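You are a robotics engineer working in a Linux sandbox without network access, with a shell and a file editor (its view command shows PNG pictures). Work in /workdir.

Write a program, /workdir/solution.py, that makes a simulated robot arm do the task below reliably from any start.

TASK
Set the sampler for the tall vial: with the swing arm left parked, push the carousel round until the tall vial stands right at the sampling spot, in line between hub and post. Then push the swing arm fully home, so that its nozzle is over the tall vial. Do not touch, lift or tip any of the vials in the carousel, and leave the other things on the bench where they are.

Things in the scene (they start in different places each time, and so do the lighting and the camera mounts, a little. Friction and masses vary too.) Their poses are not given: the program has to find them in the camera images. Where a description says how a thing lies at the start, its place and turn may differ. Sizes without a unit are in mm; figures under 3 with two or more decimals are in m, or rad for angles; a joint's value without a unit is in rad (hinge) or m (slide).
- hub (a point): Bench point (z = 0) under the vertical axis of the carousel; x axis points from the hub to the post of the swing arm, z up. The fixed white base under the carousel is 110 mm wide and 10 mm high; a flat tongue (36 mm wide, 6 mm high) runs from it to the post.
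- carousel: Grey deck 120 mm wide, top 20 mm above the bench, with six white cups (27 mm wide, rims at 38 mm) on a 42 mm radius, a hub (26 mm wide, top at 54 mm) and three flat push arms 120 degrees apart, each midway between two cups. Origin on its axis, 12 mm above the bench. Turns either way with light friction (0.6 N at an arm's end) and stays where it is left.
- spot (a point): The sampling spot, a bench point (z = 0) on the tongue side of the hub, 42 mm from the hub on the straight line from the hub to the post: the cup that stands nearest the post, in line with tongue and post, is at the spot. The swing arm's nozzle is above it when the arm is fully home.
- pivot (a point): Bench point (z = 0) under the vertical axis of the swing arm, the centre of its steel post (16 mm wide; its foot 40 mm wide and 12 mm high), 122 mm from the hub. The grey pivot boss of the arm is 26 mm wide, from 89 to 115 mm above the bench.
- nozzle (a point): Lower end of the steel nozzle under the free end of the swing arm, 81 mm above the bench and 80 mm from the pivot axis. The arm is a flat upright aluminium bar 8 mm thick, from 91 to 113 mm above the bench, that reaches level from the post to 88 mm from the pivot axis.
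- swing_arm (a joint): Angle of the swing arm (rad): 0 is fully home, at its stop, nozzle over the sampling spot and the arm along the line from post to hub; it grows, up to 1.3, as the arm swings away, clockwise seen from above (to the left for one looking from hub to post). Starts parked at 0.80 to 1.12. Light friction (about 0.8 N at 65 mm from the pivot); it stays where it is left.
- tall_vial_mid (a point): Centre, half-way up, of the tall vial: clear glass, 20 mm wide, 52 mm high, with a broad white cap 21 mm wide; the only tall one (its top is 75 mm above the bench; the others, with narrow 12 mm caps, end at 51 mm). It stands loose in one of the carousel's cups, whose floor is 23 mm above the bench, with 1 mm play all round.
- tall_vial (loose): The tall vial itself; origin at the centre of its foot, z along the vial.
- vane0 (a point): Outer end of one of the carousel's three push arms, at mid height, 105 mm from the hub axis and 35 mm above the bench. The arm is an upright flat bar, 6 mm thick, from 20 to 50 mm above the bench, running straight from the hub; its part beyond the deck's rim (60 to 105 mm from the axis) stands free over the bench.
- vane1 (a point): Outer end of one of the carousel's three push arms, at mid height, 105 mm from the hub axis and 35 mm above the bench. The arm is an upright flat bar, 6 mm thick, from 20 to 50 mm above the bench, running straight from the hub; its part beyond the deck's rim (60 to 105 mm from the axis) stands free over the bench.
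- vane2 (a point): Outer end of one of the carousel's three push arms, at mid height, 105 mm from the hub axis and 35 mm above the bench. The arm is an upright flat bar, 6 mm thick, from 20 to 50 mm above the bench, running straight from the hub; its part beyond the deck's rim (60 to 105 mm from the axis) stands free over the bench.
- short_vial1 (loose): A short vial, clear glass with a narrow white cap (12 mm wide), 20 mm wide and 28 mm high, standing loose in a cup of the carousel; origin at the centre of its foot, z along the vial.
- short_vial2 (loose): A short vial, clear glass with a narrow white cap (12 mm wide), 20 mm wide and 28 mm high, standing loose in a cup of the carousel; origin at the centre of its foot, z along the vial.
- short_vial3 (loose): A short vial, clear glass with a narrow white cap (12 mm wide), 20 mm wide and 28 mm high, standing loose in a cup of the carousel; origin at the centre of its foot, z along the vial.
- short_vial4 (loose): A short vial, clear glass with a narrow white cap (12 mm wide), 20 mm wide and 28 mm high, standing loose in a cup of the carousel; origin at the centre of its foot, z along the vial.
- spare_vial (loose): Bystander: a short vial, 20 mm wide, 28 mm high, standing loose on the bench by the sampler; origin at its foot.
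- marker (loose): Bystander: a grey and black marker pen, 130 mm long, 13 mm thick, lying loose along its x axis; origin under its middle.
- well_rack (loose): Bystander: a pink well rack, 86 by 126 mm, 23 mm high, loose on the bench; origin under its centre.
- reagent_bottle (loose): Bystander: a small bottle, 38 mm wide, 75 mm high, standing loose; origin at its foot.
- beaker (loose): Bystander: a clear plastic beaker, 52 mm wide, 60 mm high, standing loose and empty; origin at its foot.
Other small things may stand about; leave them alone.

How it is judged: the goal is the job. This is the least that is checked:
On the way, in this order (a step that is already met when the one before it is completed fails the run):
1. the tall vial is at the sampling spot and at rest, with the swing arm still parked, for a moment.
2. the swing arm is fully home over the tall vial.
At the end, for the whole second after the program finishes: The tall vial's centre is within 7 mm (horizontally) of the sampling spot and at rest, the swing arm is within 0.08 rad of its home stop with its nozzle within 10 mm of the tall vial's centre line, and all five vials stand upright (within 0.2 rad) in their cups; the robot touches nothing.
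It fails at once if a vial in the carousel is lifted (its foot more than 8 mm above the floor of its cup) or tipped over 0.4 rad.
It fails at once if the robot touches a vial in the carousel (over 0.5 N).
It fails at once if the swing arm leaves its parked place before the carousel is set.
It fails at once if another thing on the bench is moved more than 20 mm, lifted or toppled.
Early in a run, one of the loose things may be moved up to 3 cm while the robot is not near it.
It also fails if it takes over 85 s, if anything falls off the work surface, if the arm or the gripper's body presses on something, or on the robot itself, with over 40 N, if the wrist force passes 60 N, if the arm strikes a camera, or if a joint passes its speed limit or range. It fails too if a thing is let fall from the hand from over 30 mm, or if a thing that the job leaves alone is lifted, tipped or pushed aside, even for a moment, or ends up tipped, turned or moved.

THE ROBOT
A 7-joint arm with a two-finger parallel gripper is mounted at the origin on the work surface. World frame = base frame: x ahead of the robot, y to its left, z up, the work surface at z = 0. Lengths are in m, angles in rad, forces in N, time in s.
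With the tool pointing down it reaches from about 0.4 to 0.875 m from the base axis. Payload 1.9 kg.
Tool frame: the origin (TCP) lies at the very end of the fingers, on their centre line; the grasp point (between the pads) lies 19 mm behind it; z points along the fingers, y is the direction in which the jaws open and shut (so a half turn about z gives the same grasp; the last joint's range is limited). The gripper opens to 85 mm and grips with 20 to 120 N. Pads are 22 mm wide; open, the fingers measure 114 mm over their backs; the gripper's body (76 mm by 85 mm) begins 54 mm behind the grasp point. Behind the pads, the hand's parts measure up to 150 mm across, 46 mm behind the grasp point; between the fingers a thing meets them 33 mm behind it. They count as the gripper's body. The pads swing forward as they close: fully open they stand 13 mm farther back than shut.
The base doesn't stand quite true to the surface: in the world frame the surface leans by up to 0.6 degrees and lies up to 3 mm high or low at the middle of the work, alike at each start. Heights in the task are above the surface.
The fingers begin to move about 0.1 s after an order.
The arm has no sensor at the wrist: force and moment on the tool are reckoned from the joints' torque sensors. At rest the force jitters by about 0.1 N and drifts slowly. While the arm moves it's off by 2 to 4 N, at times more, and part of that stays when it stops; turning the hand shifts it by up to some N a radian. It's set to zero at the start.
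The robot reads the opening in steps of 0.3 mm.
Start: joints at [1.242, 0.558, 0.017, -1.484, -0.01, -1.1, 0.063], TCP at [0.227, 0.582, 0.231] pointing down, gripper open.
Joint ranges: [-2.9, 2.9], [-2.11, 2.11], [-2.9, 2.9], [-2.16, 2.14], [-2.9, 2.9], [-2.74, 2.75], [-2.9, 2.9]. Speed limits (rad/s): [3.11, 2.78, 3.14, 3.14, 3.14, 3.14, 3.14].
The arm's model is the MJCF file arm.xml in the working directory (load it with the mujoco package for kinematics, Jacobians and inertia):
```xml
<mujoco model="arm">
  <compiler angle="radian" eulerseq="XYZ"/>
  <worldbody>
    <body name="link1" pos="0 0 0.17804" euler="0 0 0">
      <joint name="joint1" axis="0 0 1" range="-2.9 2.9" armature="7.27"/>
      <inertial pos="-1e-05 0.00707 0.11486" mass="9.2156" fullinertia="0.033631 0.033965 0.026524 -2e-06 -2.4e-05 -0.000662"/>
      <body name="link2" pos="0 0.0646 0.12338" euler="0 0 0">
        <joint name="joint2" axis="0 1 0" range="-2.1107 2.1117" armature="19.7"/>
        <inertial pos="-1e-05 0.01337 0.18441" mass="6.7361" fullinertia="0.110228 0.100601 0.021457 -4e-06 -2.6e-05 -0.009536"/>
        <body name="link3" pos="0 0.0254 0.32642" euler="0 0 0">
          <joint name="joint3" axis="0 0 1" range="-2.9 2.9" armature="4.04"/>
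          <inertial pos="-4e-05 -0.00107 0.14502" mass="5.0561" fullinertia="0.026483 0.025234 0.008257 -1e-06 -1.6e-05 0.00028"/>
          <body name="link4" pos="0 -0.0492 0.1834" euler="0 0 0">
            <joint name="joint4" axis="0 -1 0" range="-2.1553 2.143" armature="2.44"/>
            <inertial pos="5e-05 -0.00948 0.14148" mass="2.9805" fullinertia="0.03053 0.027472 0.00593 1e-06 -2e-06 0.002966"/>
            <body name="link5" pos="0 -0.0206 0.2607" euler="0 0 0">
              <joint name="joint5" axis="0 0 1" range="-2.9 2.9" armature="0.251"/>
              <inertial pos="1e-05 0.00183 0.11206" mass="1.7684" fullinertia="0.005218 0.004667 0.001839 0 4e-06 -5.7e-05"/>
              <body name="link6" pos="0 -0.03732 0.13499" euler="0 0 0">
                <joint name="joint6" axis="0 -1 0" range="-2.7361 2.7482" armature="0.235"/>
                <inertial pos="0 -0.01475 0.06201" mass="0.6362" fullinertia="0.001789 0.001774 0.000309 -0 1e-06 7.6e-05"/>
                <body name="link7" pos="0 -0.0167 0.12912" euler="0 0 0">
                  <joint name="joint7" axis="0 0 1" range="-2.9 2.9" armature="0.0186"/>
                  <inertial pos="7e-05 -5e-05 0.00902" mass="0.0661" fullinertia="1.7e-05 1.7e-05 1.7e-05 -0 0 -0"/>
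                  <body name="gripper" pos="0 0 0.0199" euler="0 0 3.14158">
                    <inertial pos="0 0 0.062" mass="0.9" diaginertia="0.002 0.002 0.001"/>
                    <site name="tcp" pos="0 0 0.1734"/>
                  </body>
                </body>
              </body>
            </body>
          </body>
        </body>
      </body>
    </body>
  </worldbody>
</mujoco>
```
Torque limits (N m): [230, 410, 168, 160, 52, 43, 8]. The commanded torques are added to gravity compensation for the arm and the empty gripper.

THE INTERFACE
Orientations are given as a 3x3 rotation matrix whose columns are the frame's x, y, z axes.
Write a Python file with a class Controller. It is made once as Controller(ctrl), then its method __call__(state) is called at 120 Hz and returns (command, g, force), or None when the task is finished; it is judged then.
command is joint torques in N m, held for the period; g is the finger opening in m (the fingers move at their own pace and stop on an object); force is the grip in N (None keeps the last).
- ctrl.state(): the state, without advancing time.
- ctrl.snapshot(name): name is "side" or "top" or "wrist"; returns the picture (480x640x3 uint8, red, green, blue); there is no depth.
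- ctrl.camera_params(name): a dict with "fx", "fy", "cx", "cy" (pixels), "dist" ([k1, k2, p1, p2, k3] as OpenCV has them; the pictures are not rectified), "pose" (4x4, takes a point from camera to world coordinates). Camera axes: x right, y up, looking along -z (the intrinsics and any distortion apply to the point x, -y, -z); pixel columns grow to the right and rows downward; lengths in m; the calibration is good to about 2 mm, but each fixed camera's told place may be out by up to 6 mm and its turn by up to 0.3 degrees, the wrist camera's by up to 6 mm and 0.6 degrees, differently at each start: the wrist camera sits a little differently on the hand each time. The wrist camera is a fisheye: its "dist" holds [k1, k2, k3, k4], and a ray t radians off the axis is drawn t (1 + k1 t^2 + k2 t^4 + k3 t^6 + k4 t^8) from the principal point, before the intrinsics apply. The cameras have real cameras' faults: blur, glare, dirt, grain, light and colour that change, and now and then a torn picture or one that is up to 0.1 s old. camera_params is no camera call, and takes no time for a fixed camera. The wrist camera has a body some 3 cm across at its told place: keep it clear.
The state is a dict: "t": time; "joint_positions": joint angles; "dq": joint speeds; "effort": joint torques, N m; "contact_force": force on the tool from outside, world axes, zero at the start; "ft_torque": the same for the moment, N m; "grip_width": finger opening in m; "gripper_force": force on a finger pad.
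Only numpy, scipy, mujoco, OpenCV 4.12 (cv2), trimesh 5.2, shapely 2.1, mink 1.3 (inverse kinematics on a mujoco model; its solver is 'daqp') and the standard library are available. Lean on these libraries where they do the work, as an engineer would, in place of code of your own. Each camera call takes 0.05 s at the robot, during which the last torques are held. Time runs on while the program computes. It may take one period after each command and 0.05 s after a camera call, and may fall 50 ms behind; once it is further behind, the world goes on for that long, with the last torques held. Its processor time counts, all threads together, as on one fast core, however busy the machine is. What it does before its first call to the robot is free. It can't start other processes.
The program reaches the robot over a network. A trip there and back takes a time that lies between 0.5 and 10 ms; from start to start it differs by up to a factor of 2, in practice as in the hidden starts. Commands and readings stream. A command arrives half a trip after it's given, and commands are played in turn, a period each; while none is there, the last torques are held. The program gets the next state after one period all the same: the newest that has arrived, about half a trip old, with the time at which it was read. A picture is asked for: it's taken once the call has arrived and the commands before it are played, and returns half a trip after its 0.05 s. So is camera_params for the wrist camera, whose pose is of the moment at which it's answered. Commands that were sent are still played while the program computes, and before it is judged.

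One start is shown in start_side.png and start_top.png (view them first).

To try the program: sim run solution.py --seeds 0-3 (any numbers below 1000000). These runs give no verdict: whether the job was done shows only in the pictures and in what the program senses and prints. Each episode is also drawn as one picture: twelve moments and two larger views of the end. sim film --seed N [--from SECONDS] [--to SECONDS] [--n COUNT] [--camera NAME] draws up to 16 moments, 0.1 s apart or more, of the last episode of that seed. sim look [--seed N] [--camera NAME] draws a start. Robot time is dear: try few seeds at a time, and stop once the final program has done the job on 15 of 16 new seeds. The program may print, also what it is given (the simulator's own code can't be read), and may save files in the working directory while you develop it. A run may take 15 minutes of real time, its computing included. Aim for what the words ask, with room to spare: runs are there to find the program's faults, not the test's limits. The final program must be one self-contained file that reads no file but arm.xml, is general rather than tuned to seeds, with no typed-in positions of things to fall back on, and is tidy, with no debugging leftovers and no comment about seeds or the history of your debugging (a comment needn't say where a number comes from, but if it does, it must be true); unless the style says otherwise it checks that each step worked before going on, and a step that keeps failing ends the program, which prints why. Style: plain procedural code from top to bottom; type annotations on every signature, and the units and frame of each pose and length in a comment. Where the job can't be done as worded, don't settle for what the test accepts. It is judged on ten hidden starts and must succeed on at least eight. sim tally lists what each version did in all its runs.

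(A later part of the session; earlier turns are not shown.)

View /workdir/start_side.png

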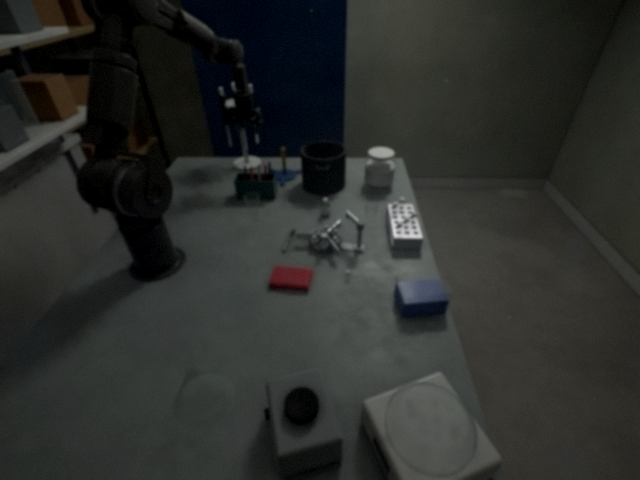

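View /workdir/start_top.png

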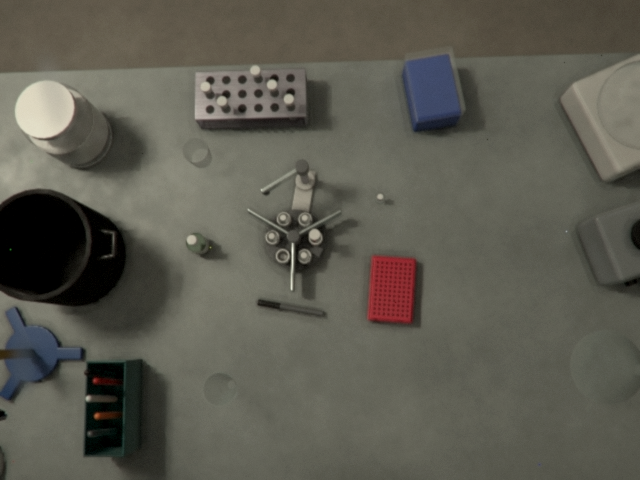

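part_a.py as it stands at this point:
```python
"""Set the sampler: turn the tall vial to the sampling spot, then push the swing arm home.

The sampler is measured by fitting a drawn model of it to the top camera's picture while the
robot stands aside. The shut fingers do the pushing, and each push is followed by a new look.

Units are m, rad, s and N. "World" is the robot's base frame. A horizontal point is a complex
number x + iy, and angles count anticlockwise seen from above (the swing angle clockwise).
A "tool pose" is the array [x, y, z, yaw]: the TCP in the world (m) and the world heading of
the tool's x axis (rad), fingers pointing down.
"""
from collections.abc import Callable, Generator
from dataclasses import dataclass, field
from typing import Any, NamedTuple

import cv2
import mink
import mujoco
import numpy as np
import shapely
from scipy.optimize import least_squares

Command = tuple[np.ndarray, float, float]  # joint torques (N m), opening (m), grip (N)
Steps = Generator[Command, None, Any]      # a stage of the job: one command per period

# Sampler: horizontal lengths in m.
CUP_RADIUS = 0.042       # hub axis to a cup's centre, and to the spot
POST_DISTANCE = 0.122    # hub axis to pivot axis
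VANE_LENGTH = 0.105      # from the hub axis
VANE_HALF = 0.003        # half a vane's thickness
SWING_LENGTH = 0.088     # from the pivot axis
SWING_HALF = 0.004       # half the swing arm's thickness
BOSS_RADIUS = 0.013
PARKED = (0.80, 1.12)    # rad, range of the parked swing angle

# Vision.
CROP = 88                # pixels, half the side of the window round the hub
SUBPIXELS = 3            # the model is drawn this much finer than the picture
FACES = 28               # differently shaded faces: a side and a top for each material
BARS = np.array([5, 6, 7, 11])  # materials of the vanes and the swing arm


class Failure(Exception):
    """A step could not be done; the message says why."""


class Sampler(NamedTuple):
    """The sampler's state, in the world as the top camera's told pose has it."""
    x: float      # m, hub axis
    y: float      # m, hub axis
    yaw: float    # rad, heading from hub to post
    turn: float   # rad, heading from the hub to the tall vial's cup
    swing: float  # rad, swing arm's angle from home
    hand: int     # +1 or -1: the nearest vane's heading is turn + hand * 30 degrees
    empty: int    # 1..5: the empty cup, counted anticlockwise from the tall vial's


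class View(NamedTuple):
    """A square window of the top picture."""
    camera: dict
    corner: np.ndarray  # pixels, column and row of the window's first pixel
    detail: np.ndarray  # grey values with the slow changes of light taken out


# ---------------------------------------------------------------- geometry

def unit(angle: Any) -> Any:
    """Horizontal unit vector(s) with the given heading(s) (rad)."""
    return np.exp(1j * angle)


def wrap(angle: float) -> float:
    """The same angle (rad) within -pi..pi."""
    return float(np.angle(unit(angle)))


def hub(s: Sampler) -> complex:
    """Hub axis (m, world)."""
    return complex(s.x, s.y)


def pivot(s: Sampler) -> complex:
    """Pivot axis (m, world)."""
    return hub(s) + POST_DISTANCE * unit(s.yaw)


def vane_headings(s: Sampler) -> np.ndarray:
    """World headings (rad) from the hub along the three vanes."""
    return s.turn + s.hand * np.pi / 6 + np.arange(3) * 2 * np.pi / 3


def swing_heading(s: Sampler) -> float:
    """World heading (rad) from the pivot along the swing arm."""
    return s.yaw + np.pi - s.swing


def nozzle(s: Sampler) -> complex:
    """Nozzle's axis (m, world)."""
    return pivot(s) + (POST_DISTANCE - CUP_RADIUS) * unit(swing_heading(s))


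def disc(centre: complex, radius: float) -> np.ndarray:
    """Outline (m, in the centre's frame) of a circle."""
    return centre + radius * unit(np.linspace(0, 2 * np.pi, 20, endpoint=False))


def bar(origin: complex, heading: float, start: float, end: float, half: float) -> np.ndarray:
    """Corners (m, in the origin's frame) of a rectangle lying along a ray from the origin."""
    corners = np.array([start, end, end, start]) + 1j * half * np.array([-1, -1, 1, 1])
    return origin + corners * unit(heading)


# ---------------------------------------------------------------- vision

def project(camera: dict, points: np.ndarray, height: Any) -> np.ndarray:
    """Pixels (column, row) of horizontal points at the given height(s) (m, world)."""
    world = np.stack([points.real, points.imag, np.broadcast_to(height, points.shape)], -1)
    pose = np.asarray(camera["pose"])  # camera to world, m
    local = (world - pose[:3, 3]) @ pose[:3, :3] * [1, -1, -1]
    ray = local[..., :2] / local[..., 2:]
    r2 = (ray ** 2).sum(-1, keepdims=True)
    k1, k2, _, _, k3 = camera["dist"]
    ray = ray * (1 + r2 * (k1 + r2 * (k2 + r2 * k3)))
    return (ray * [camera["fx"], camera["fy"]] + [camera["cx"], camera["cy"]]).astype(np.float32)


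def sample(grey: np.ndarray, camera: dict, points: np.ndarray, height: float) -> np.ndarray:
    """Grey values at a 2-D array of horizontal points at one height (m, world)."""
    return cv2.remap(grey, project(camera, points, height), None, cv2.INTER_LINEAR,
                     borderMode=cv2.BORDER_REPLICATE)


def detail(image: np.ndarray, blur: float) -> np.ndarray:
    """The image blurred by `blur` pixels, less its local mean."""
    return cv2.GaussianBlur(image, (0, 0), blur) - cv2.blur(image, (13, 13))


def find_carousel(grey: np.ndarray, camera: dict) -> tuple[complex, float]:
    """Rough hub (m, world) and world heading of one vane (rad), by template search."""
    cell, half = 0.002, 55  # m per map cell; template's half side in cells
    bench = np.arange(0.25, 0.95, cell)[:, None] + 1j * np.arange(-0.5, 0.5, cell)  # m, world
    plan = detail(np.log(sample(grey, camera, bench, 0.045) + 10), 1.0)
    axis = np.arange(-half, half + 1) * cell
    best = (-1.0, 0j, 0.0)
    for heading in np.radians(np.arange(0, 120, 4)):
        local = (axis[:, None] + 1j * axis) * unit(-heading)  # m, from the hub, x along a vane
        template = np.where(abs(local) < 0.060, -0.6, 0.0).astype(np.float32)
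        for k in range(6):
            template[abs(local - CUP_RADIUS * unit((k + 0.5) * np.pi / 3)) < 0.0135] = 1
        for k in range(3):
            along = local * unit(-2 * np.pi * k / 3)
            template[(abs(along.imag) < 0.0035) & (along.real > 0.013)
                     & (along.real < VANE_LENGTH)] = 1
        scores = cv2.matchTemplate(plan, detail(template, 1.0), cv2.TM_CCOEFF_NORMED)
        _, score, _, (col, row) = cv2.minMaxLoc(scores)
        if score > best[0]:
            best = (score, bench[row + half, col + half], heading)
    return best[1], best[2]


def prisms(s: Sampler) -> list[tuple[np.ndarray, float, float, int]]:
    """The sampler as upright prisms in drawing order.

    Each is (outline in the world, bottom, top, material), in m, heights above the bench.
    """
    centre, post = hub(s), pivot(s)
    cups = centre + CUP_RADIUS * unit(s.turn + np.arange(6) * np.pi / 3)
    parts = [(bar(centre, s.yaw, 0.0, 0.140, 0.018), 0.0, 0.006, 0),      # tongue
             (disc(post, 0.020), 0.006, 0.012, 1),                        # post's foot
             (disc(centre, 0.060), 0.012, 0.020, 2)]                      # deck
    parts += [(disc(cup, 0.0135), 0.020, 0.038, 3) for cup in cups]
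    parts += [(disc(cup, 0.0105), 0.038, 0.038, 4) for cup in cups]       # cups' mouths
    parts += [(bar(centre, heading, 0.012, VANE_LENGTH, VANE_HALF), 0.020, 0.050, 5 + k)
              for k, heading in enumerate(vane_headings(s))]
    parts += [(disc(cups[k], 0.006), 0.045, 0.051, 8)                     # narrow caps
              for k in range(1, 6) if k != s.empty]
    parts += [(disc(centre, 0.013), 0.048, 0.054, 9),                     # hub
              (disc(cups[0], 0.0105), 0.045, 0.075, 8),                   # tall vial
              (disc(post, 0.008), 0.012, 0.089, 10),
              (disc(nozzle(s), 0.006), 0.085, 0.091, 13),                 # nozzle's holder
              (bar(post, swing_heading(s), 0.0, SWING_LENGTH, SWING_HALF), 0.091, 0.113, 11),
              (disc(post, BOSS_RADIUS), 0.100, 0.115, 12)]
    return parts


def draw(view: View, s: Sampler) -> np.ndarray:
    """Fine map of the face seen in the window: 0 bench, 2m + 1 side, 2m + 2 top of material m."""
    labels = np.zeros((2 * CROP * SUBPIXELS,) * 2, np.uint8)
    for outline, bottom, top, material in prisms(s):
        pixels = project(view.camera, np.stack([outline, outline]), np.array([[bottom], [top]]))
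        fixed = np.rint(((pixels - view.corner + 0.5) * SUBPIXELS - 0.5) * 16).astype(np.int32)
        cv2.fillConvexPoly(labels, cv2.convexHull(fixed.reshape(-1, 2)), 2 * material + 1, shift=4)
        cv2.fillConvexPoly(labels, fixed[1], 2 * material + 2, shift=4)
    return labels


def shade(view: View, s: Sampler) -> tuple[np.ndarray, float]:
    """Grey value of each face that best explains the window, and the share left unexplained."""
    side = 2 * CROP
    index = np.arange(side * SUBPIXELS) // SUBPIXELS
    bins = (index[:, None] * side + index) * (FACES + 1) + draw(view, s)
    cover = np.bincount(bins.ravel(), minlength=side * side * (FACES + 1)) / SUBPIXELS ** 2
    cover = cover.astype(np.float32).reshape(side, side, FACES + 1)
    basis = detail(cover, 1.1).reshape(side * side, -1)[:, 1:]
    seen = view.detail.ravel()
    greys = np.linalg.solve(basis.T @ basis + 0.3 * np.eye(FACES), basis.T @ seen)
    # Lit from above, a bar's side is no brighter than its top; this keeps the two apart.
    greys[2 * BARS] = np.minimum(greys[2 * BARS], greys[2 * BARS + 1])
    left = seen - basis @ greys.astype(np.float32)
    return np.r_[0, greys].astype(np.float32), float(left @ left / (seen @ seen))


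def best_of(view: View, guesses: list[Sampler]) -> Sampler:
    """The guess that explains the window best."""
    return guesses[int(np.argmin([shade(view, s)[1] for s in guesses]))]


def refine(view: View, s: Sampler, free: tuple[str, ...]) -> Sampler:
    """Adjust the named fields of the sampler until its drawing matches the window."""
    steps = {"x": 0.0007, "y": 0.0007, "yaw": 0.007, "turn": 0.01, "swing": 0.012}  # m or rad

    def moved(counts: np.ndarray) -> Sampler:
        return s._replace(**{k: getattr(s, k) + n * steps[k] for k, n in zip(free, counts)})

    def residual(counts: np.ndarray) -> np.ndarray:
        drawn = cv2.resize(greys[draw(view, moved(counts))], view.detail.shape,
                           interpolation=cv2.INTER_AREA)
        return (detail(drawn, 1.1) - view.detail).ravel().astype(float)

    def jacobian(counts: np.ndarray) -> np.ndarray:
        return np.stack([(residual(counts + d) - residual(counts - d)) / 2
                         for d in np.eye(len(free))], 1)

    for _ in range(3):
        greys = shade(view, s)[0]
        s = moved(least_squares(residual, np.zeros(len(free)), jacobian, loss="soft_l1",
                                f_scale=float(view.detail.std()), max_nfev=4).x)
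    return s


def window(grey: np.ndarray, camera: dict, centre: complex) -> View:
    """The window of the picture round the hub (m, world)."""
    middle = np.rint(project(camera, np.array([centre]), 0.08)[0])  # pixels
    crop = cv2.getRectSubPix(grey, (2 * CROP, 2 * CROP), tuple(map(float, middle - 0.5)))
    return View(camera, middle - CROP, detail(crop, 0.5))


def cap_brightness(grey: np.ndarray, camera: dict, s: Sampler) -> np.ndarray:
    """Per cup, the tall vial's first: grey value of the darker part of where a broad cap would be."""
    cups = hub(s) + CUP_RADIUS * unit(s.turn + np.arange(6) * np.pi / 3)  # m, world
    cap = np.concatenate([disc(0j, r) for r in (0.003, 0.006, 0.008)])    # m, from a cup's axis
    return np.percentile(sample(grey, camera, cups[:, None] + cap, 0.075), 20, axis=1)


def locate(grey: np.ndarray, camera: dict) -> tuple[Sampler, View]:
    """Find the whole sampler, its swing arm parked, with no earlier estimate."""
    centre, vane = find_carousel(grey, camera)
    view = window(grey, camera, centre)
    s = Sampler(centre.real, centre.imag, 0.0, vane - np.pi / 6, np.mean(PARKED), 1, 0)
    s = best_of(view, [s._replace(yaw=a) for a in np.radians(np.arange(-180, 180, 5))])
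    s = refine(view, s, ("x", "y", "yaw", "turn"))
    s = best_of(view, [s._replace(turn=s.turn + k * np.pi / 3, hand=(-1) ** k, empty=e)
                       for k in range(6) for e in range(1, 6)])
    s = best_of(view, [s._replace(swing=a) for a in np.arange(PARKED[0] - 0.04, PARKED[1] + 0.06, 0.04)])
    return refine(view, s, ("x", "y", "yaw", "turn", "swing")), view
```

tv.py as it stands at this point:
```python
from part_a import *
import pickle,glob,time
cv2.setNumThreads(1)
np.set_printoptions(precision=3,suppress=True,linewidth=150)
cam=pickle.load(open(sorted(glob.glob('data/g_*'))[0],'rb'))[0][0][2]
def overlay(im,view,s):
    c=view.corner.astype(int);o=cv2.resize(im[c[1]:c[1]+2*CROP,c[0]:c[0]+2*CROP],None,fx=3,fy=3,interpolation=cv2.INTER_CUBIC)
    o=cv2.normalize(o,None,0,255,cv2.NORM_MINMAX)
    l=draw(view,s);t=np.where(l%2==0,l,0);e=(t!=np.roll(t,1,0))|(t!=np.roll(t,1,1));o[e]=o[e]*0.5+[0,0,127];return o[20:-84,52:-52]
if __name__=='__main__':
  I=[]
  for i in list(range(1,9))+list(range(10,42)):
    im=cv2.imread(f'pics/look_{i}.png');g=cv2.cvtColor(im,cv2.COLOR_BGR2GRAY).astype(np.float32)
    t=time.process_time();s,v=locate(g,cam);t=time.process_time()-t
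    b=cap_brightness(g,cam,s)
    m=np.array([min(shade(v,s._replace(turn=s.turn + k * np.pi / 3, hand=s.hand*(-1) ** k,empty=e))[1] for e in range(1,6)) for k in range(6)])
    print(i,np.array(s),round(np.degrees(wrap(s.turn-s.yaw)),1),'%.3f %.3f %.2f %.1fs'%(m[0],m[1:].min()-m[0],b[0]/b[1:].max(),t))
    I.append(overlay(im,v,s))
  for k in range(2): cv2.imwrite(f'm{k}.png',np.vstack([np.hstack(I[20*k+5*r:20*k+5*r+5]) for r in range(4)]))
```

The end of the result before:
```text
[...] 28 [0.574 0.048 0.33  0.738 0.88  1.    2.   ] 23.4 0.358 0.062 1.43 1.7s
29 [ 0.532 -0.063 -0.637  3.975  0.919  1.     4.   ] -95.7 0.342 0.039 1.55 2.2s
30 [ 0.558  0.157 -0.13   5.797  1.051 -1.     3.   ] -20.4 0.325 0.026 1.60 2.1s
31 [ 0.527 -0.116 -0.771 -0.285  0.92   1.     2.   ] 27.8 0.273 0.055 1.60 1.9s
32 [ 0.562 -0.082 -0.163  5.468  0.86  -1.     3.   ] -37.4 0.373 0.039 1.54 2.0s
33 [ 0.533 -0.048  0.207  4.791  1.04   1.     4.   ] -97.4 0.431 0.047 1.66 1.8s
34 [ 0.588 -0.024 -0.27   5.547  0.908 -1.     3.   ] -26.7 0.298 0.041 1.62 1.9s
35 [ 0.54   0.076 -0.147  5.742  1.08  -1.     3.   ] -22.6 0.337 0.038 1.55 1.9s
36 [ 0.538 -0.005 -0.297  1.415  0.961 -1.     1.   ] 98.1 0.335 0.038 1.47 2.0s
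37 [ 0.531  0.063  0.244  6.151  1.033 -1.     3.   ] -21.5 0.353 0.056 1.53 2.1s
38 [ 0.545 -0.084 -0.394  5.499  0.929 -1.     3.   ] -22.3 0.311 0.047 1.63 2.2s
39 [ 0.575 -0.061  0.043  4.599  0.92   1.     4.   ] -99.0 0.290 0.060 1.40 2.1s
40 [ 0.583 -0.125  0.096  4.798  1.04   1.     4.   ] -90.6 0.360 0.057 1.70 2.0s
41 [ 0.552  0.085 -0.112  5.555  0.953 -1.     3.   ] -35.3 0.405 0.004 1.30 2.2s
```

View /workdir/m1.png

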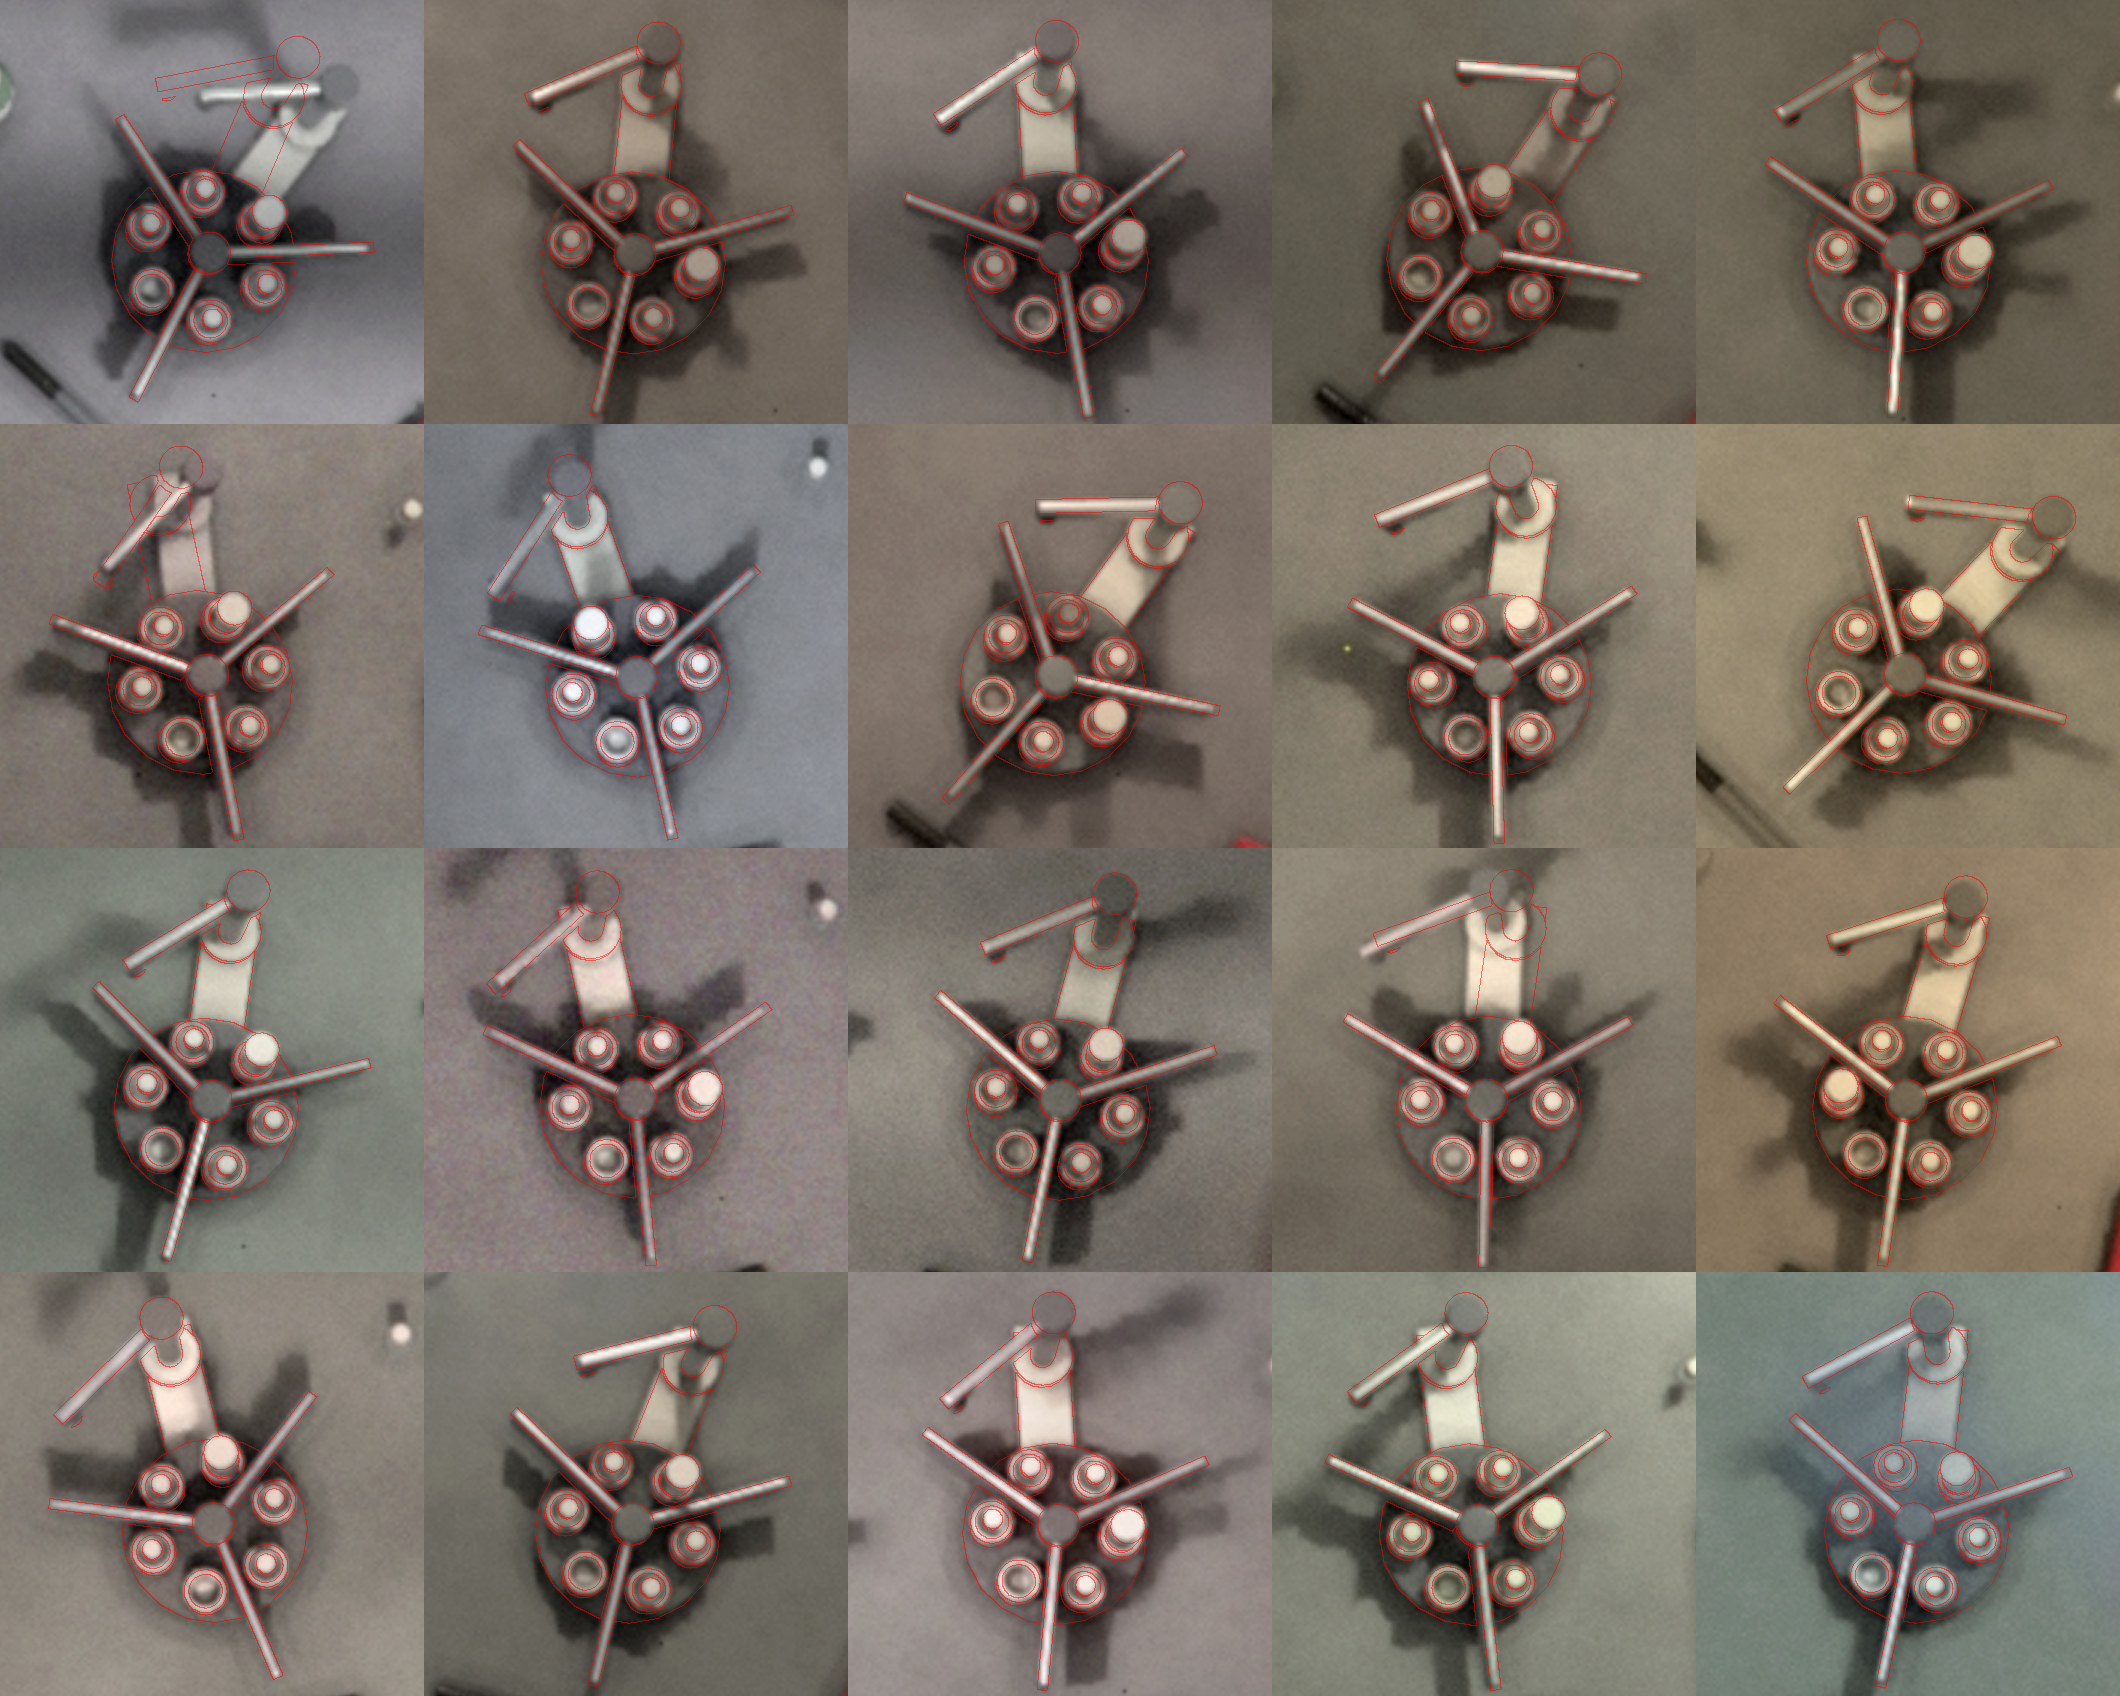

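```bash
cd /workdir; python - <<'E'
s=open('part_a.py').read()
a=s.index('def cap_brightness')
s=s[:a]+'''def post_guesses(grey: np.ndarray, camera: dict, s: Sampler) -> list[Sampler]:
    """Likely pairs of yaw and parked swing angle: a pale tongue and a bright bar beside it."""
    light = np.log(cv2.GaussianBlur(grey, (0, 0), 0.6) + 10)
    yaws = np.radians(np.arange(-180, 180, 1.0))
    swings = np.arange(PARKED[0] - 0.02, PARKED[1] + 0.03, 0.02)

    def stripe(origins: np.ndarray, headings: np.ndarray, span: tuple[float, float],
               left: float, height: float) -> np.ndarray:
        """Mean light on lines `left` of the rays from the origins (m, rad, world)."""
        line = np.linspace(*span, 12) + 1j * left
        points = origins[..., None] + unit(headings)[..., None] * line
        return sample(light, camera, points.reshape(-1, 12), height).mean(1).reshape(headings.shape)

    hubs = np.full(yaws.shape, hub(s))
    edges = [stripe(hubs, yaws, (0.068, 0.108), side * 0.015, 0.006)
             - stripe(hubs, yaws, (0.068, 0.108), side * 0.021, 0.006) for side in (-1, 1)]
    posts = (hubs + POST_DISTANCE * unit(yaws))[:, None]
    across = [stripe(posts, yaws[:, None] + np.pi - swings, (0.02, 0.085), left, 0.113)
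              for left in (-0.007, 0.0, 0.007)]
    ridge = across[1] - (across[0] + across[2]) / 2
    score = (edges[0] + edges[1]) / 2 + np.minimum(*edges) + 0.5 * ridge.max(1)
    return [s._replace(yaw=yaws[i], swing=swings[ridge[i].argmax()]) for i in np.argsort(-score)[:25]]


def cap_scores(grey: np.ndarray, camera: dict, s: Sampler) -> np.ndarray:
    """Per cup, from `turn` anticlockwise: how evenly bright the place of a broad cap is."""
    cups = hub(s) + CUP_RADIUS * unit(s.turn + np.arange(6) * np.pi / 3)  # m, world
    cap = np.concatenate([disc(0j, r) for r in (0.002, 0.005, 0.0065, 0.008)])  # m, from a cup's axis
    top = sample(grey, camera, cups[:, None] + cap, 0.075)
    deck = np.percentile(sample(grey, camera, cups[:, None] + disc(0j, 0.017), 0.030), 25, axis=1)
    dim, bright = np.percentile(top, [15, 90], axis=1)
    return (dim - deck) / np.maximum(bright - deck, 1.0)


def locate(grey: np.ndarray, camera: dict) -> tuple[Sampler, View]:
    """Find the whole sampler, its swing arm parked, with no earlier estimate."""
    centre, vane = find_carousel(grey, camera)
    view = window(grey, camera, centre)
    s = Sampler(centre.real, centre.imag, 0.0, vane - np.pi / 6, 0.0, 1, 0)
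    s = refine(view, best_of(view, post_guesses(grey, camera, s)), ("x", "y", "turn"))
    s = best_of(view, [s._replace(turn=s.turn + k * np.pi / 3, hand=(-1) ** k, empty=e)
                       for k in range(6) for e in range(1, 6)])
    return refine(view, s, ("x", "y", "yaw", "turn", "swing")), view
'''
s=s.replace("FACES = 28","FACES = 32")
s=s.replace('''    parts += [(disc(cup, 0.0105), 0.038, 0.038, 4) for cup in cups]       # cups' mouths
''','''    parts += [(disc(cup, 0.0105), 0.038, 0.038, 4) for cup in cups]       # cups' mouths
    parts += [(disc(cups[s.empty], 0.0105), 0.038, 0.038, 14),            # empty cup: wall, floor
              (disc(cups[s.empty], 0.007), 0.023, 0.023, 15)]
''')
open('part_a.py','w').write(s)
t=open('tv.py').read()
t=t.replace("cap_brightness","cap_scores").replace("b[0]/b[1:].max()","b[0]-b[1:].max()")
open('tv.py','w').write(t)
E
OMP_NUM_THREADS=1 OPENBLAS_NUM_THREADS=1 python tv.py; python -c "
import cv2,numpy as np
cv2.imwrite('m.png',cv2.resize(np.vstack([cv2.imread('m0.png'),cv2.imread('m1.png')]),None,fx=.7,fy=.7,interpolation=cv2.INTER_AREA))"
```

View /workdir/m.png

```text
1 [ 0.521 -0.126 -0.645  1.01   1.034 -1.     1.   ] 94.8 0.276 0.065 0.39 1.1s
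2 [0.594 0.007 0.004 4.69  0.939 1.    4.   ] -91.5 0.286 0.052 0.36 1.1s
3 [ 0.602 -0.06  -0.681 -0.307  0.84   1.     2.   ] 21.4 0.329 0.053 0.43 1.1s
4 [ 0.563  0.02  -0.122  1.331  0.9   -1.     1.   ] 83.3 0.368 0.034 0.44 1.1s
5 [ 0.51  -0.045 -0.612  0.86   0.969 -1.     1.   ] 84.4 0.324 0.036 0.47 1.2s
6 [ 0.543  0.161 -0.012  5.594  1.01  -1.     3.   ] -38.8 0.309 0.050 0.46 1.2s
7 [ 0.52  -0.026  0.105  4.76   0.96   1.     4.   ] -93.3 0.297 0.052 0.40 1.1s
8 [ 0.528  0.164 -0.043  1.642  0.974 -1.     1.   ] 96.6 0.273 0.053 0.45 1.1s
10 [ 0.571  0.003 -0.03   5.685  0.828 -1.     3.   ] -32.5 0.333 0.038 0.41 1.2s
11 [ 0.586 -0.013  0.029  5.93   0.897 -1.     3.   ] -21.9 0.402 0.031 0.42 1.1s
12 [ 0.54   0.033 -0.56   5.316  0.787 -1.     3.   ] -23.3 0.355 0.040 0.34 1.2s
13 [ 0.492 -0.116 -0.902 -0.492  0.912  1.     2.   ] 23.5 0.447 0.024 0.29 1.1s
14 [ 0.58   0.042 -0.273  4.307  1.032  1.     4.   ] -97.6 0.312 0.042 0.43 1.1s
15 [ 0.552  0.172 -0.436  5.162  0.94  -1.     3.   ] -39.2 0.318 0.040 0.47 1.1s
16 [ 0.573 -0.011  0.554  5.345  1.06   1.     4.   ] -85.5 0.388 0.039 0.39 1.2s
17 [ 0.561  0.158 -0.309  1.215  0.851 -1.     1.   ] 87.3 0.344 0.053 0.44 1.1s
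18 [ 0.588 -0.12  -0.576  0.082  0.82   1.     2.   ] 37.7 0.399 0.050 0.47 1.2s
19 [ 0.584 -0.09  -0.592 -0.031  0.9    1.     2.   ] 32.1 0.303 0.066 0.37 1.2s
20 [ 0.609  0.028 -0.214  5.577  0.882 -1.     3.   ] -28.2 0.396 0.039 0.37 1.2s
21 [ 0.575 -0.008 -0.939  3.793  0.947  1.     4.   ] -88.8 0.331 0.046 0.35 1.1s
22 [ 0.56  -0.1   -0.714  5.267  0.802 -1.     3.   ] -17.3 0.439 0.032 0.44 1.1s
23 [ 0.569 -0.014 -0.112  4.463  1.051  1.     4.   ] -97.9 0.378 0.039 0.42 1.1s
24 [ 0.569 -0.06   0.035  4.868  1.024  1.     4.   ] -83.1 0.265 0.055 0.40 1.2s
25 [ 0.542 -0.039 -0.611 -0.173  1.02   1.     2.   ] 25.1 0.332 0.020 0.43 1.1s
26 [ 0.576 -0.104  0.061  4.62   1.071  1.     4.   ] -98.8 0.274 0.074 0.49 1.2s
27 [ 0.532 -0.146  0.061  5.923  0.818 -1.     3.   ] -24.1 0.395 0.032 0.50 1.3s
28 [0.574 0.048 0.329 0.738 0.9   1.    2.   ] 23.5 0.355 0.056 0.35 1.2s
29 [ 0.532 -0.063 -0.638  3.975  0.916  1.     4.   ] -95.7 0.341 0.039 0.31 1.3s
30 [ 0.558  0.157 -0.13   5.797  1.053 -1.     3.   ] -20.4 0.323 0.026 0.43 1.1s
31 [ 0.527 -0.116 -0.769 -0.285  0.938  1.     2.   ] 27.7 0.271 0.055 0.44 1.2s
32 [ 0.562 -0.082 -0.157  5.467  0.86  -1.     3.   ] -37.7 0.366 0.039 0.37 1.1s
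33 [ 0.533 -0.048  0.208  4.793  1.036  1.     4.   ] -97.3 0.430 0.046 0.51 1.2s
34 [ 0.588 -0.024 -0.27   5.547  0.907 -1.     3.   ] -26.7 0.297 0.041 0.41 1.3s
35 [ 0.541  0.076 -0.044  5.741  1.066 -1.     3.   ] -28.5 0.227 0.053 0.36 1.3s
36 [ 0.538 -0.005 -0.295  1.415  0.963 -1.     1.   ] 98.0 0.333 0.033 0.40 1.2s
37 [ 0.531  0.063  0.245  6.152  1.034 -1.     3.   ] -21.6 0.353 0.054 0.40 1.3s
38 [ 0.545 -0.084 -0.397  5.5    0.928 -1.     3.   ] -22.1 0.307 0.047 0.41 1.1s
39 [ 0.576 -0.061  0.052  4.598  0.92   1.     4.   ] -99.6 0.289 0.062 0.43 1.2s
40 [ 0.583 -0.125  0.095  4.798  1.025  1.     4.   ] -90.5 0.356 0.056 0.49 1.2s
41 [ 0.552  0.085 -0.113  5.556  0.951 -1.     3.   ] -35.2 0.396 0.010 0.40 1.2s
```

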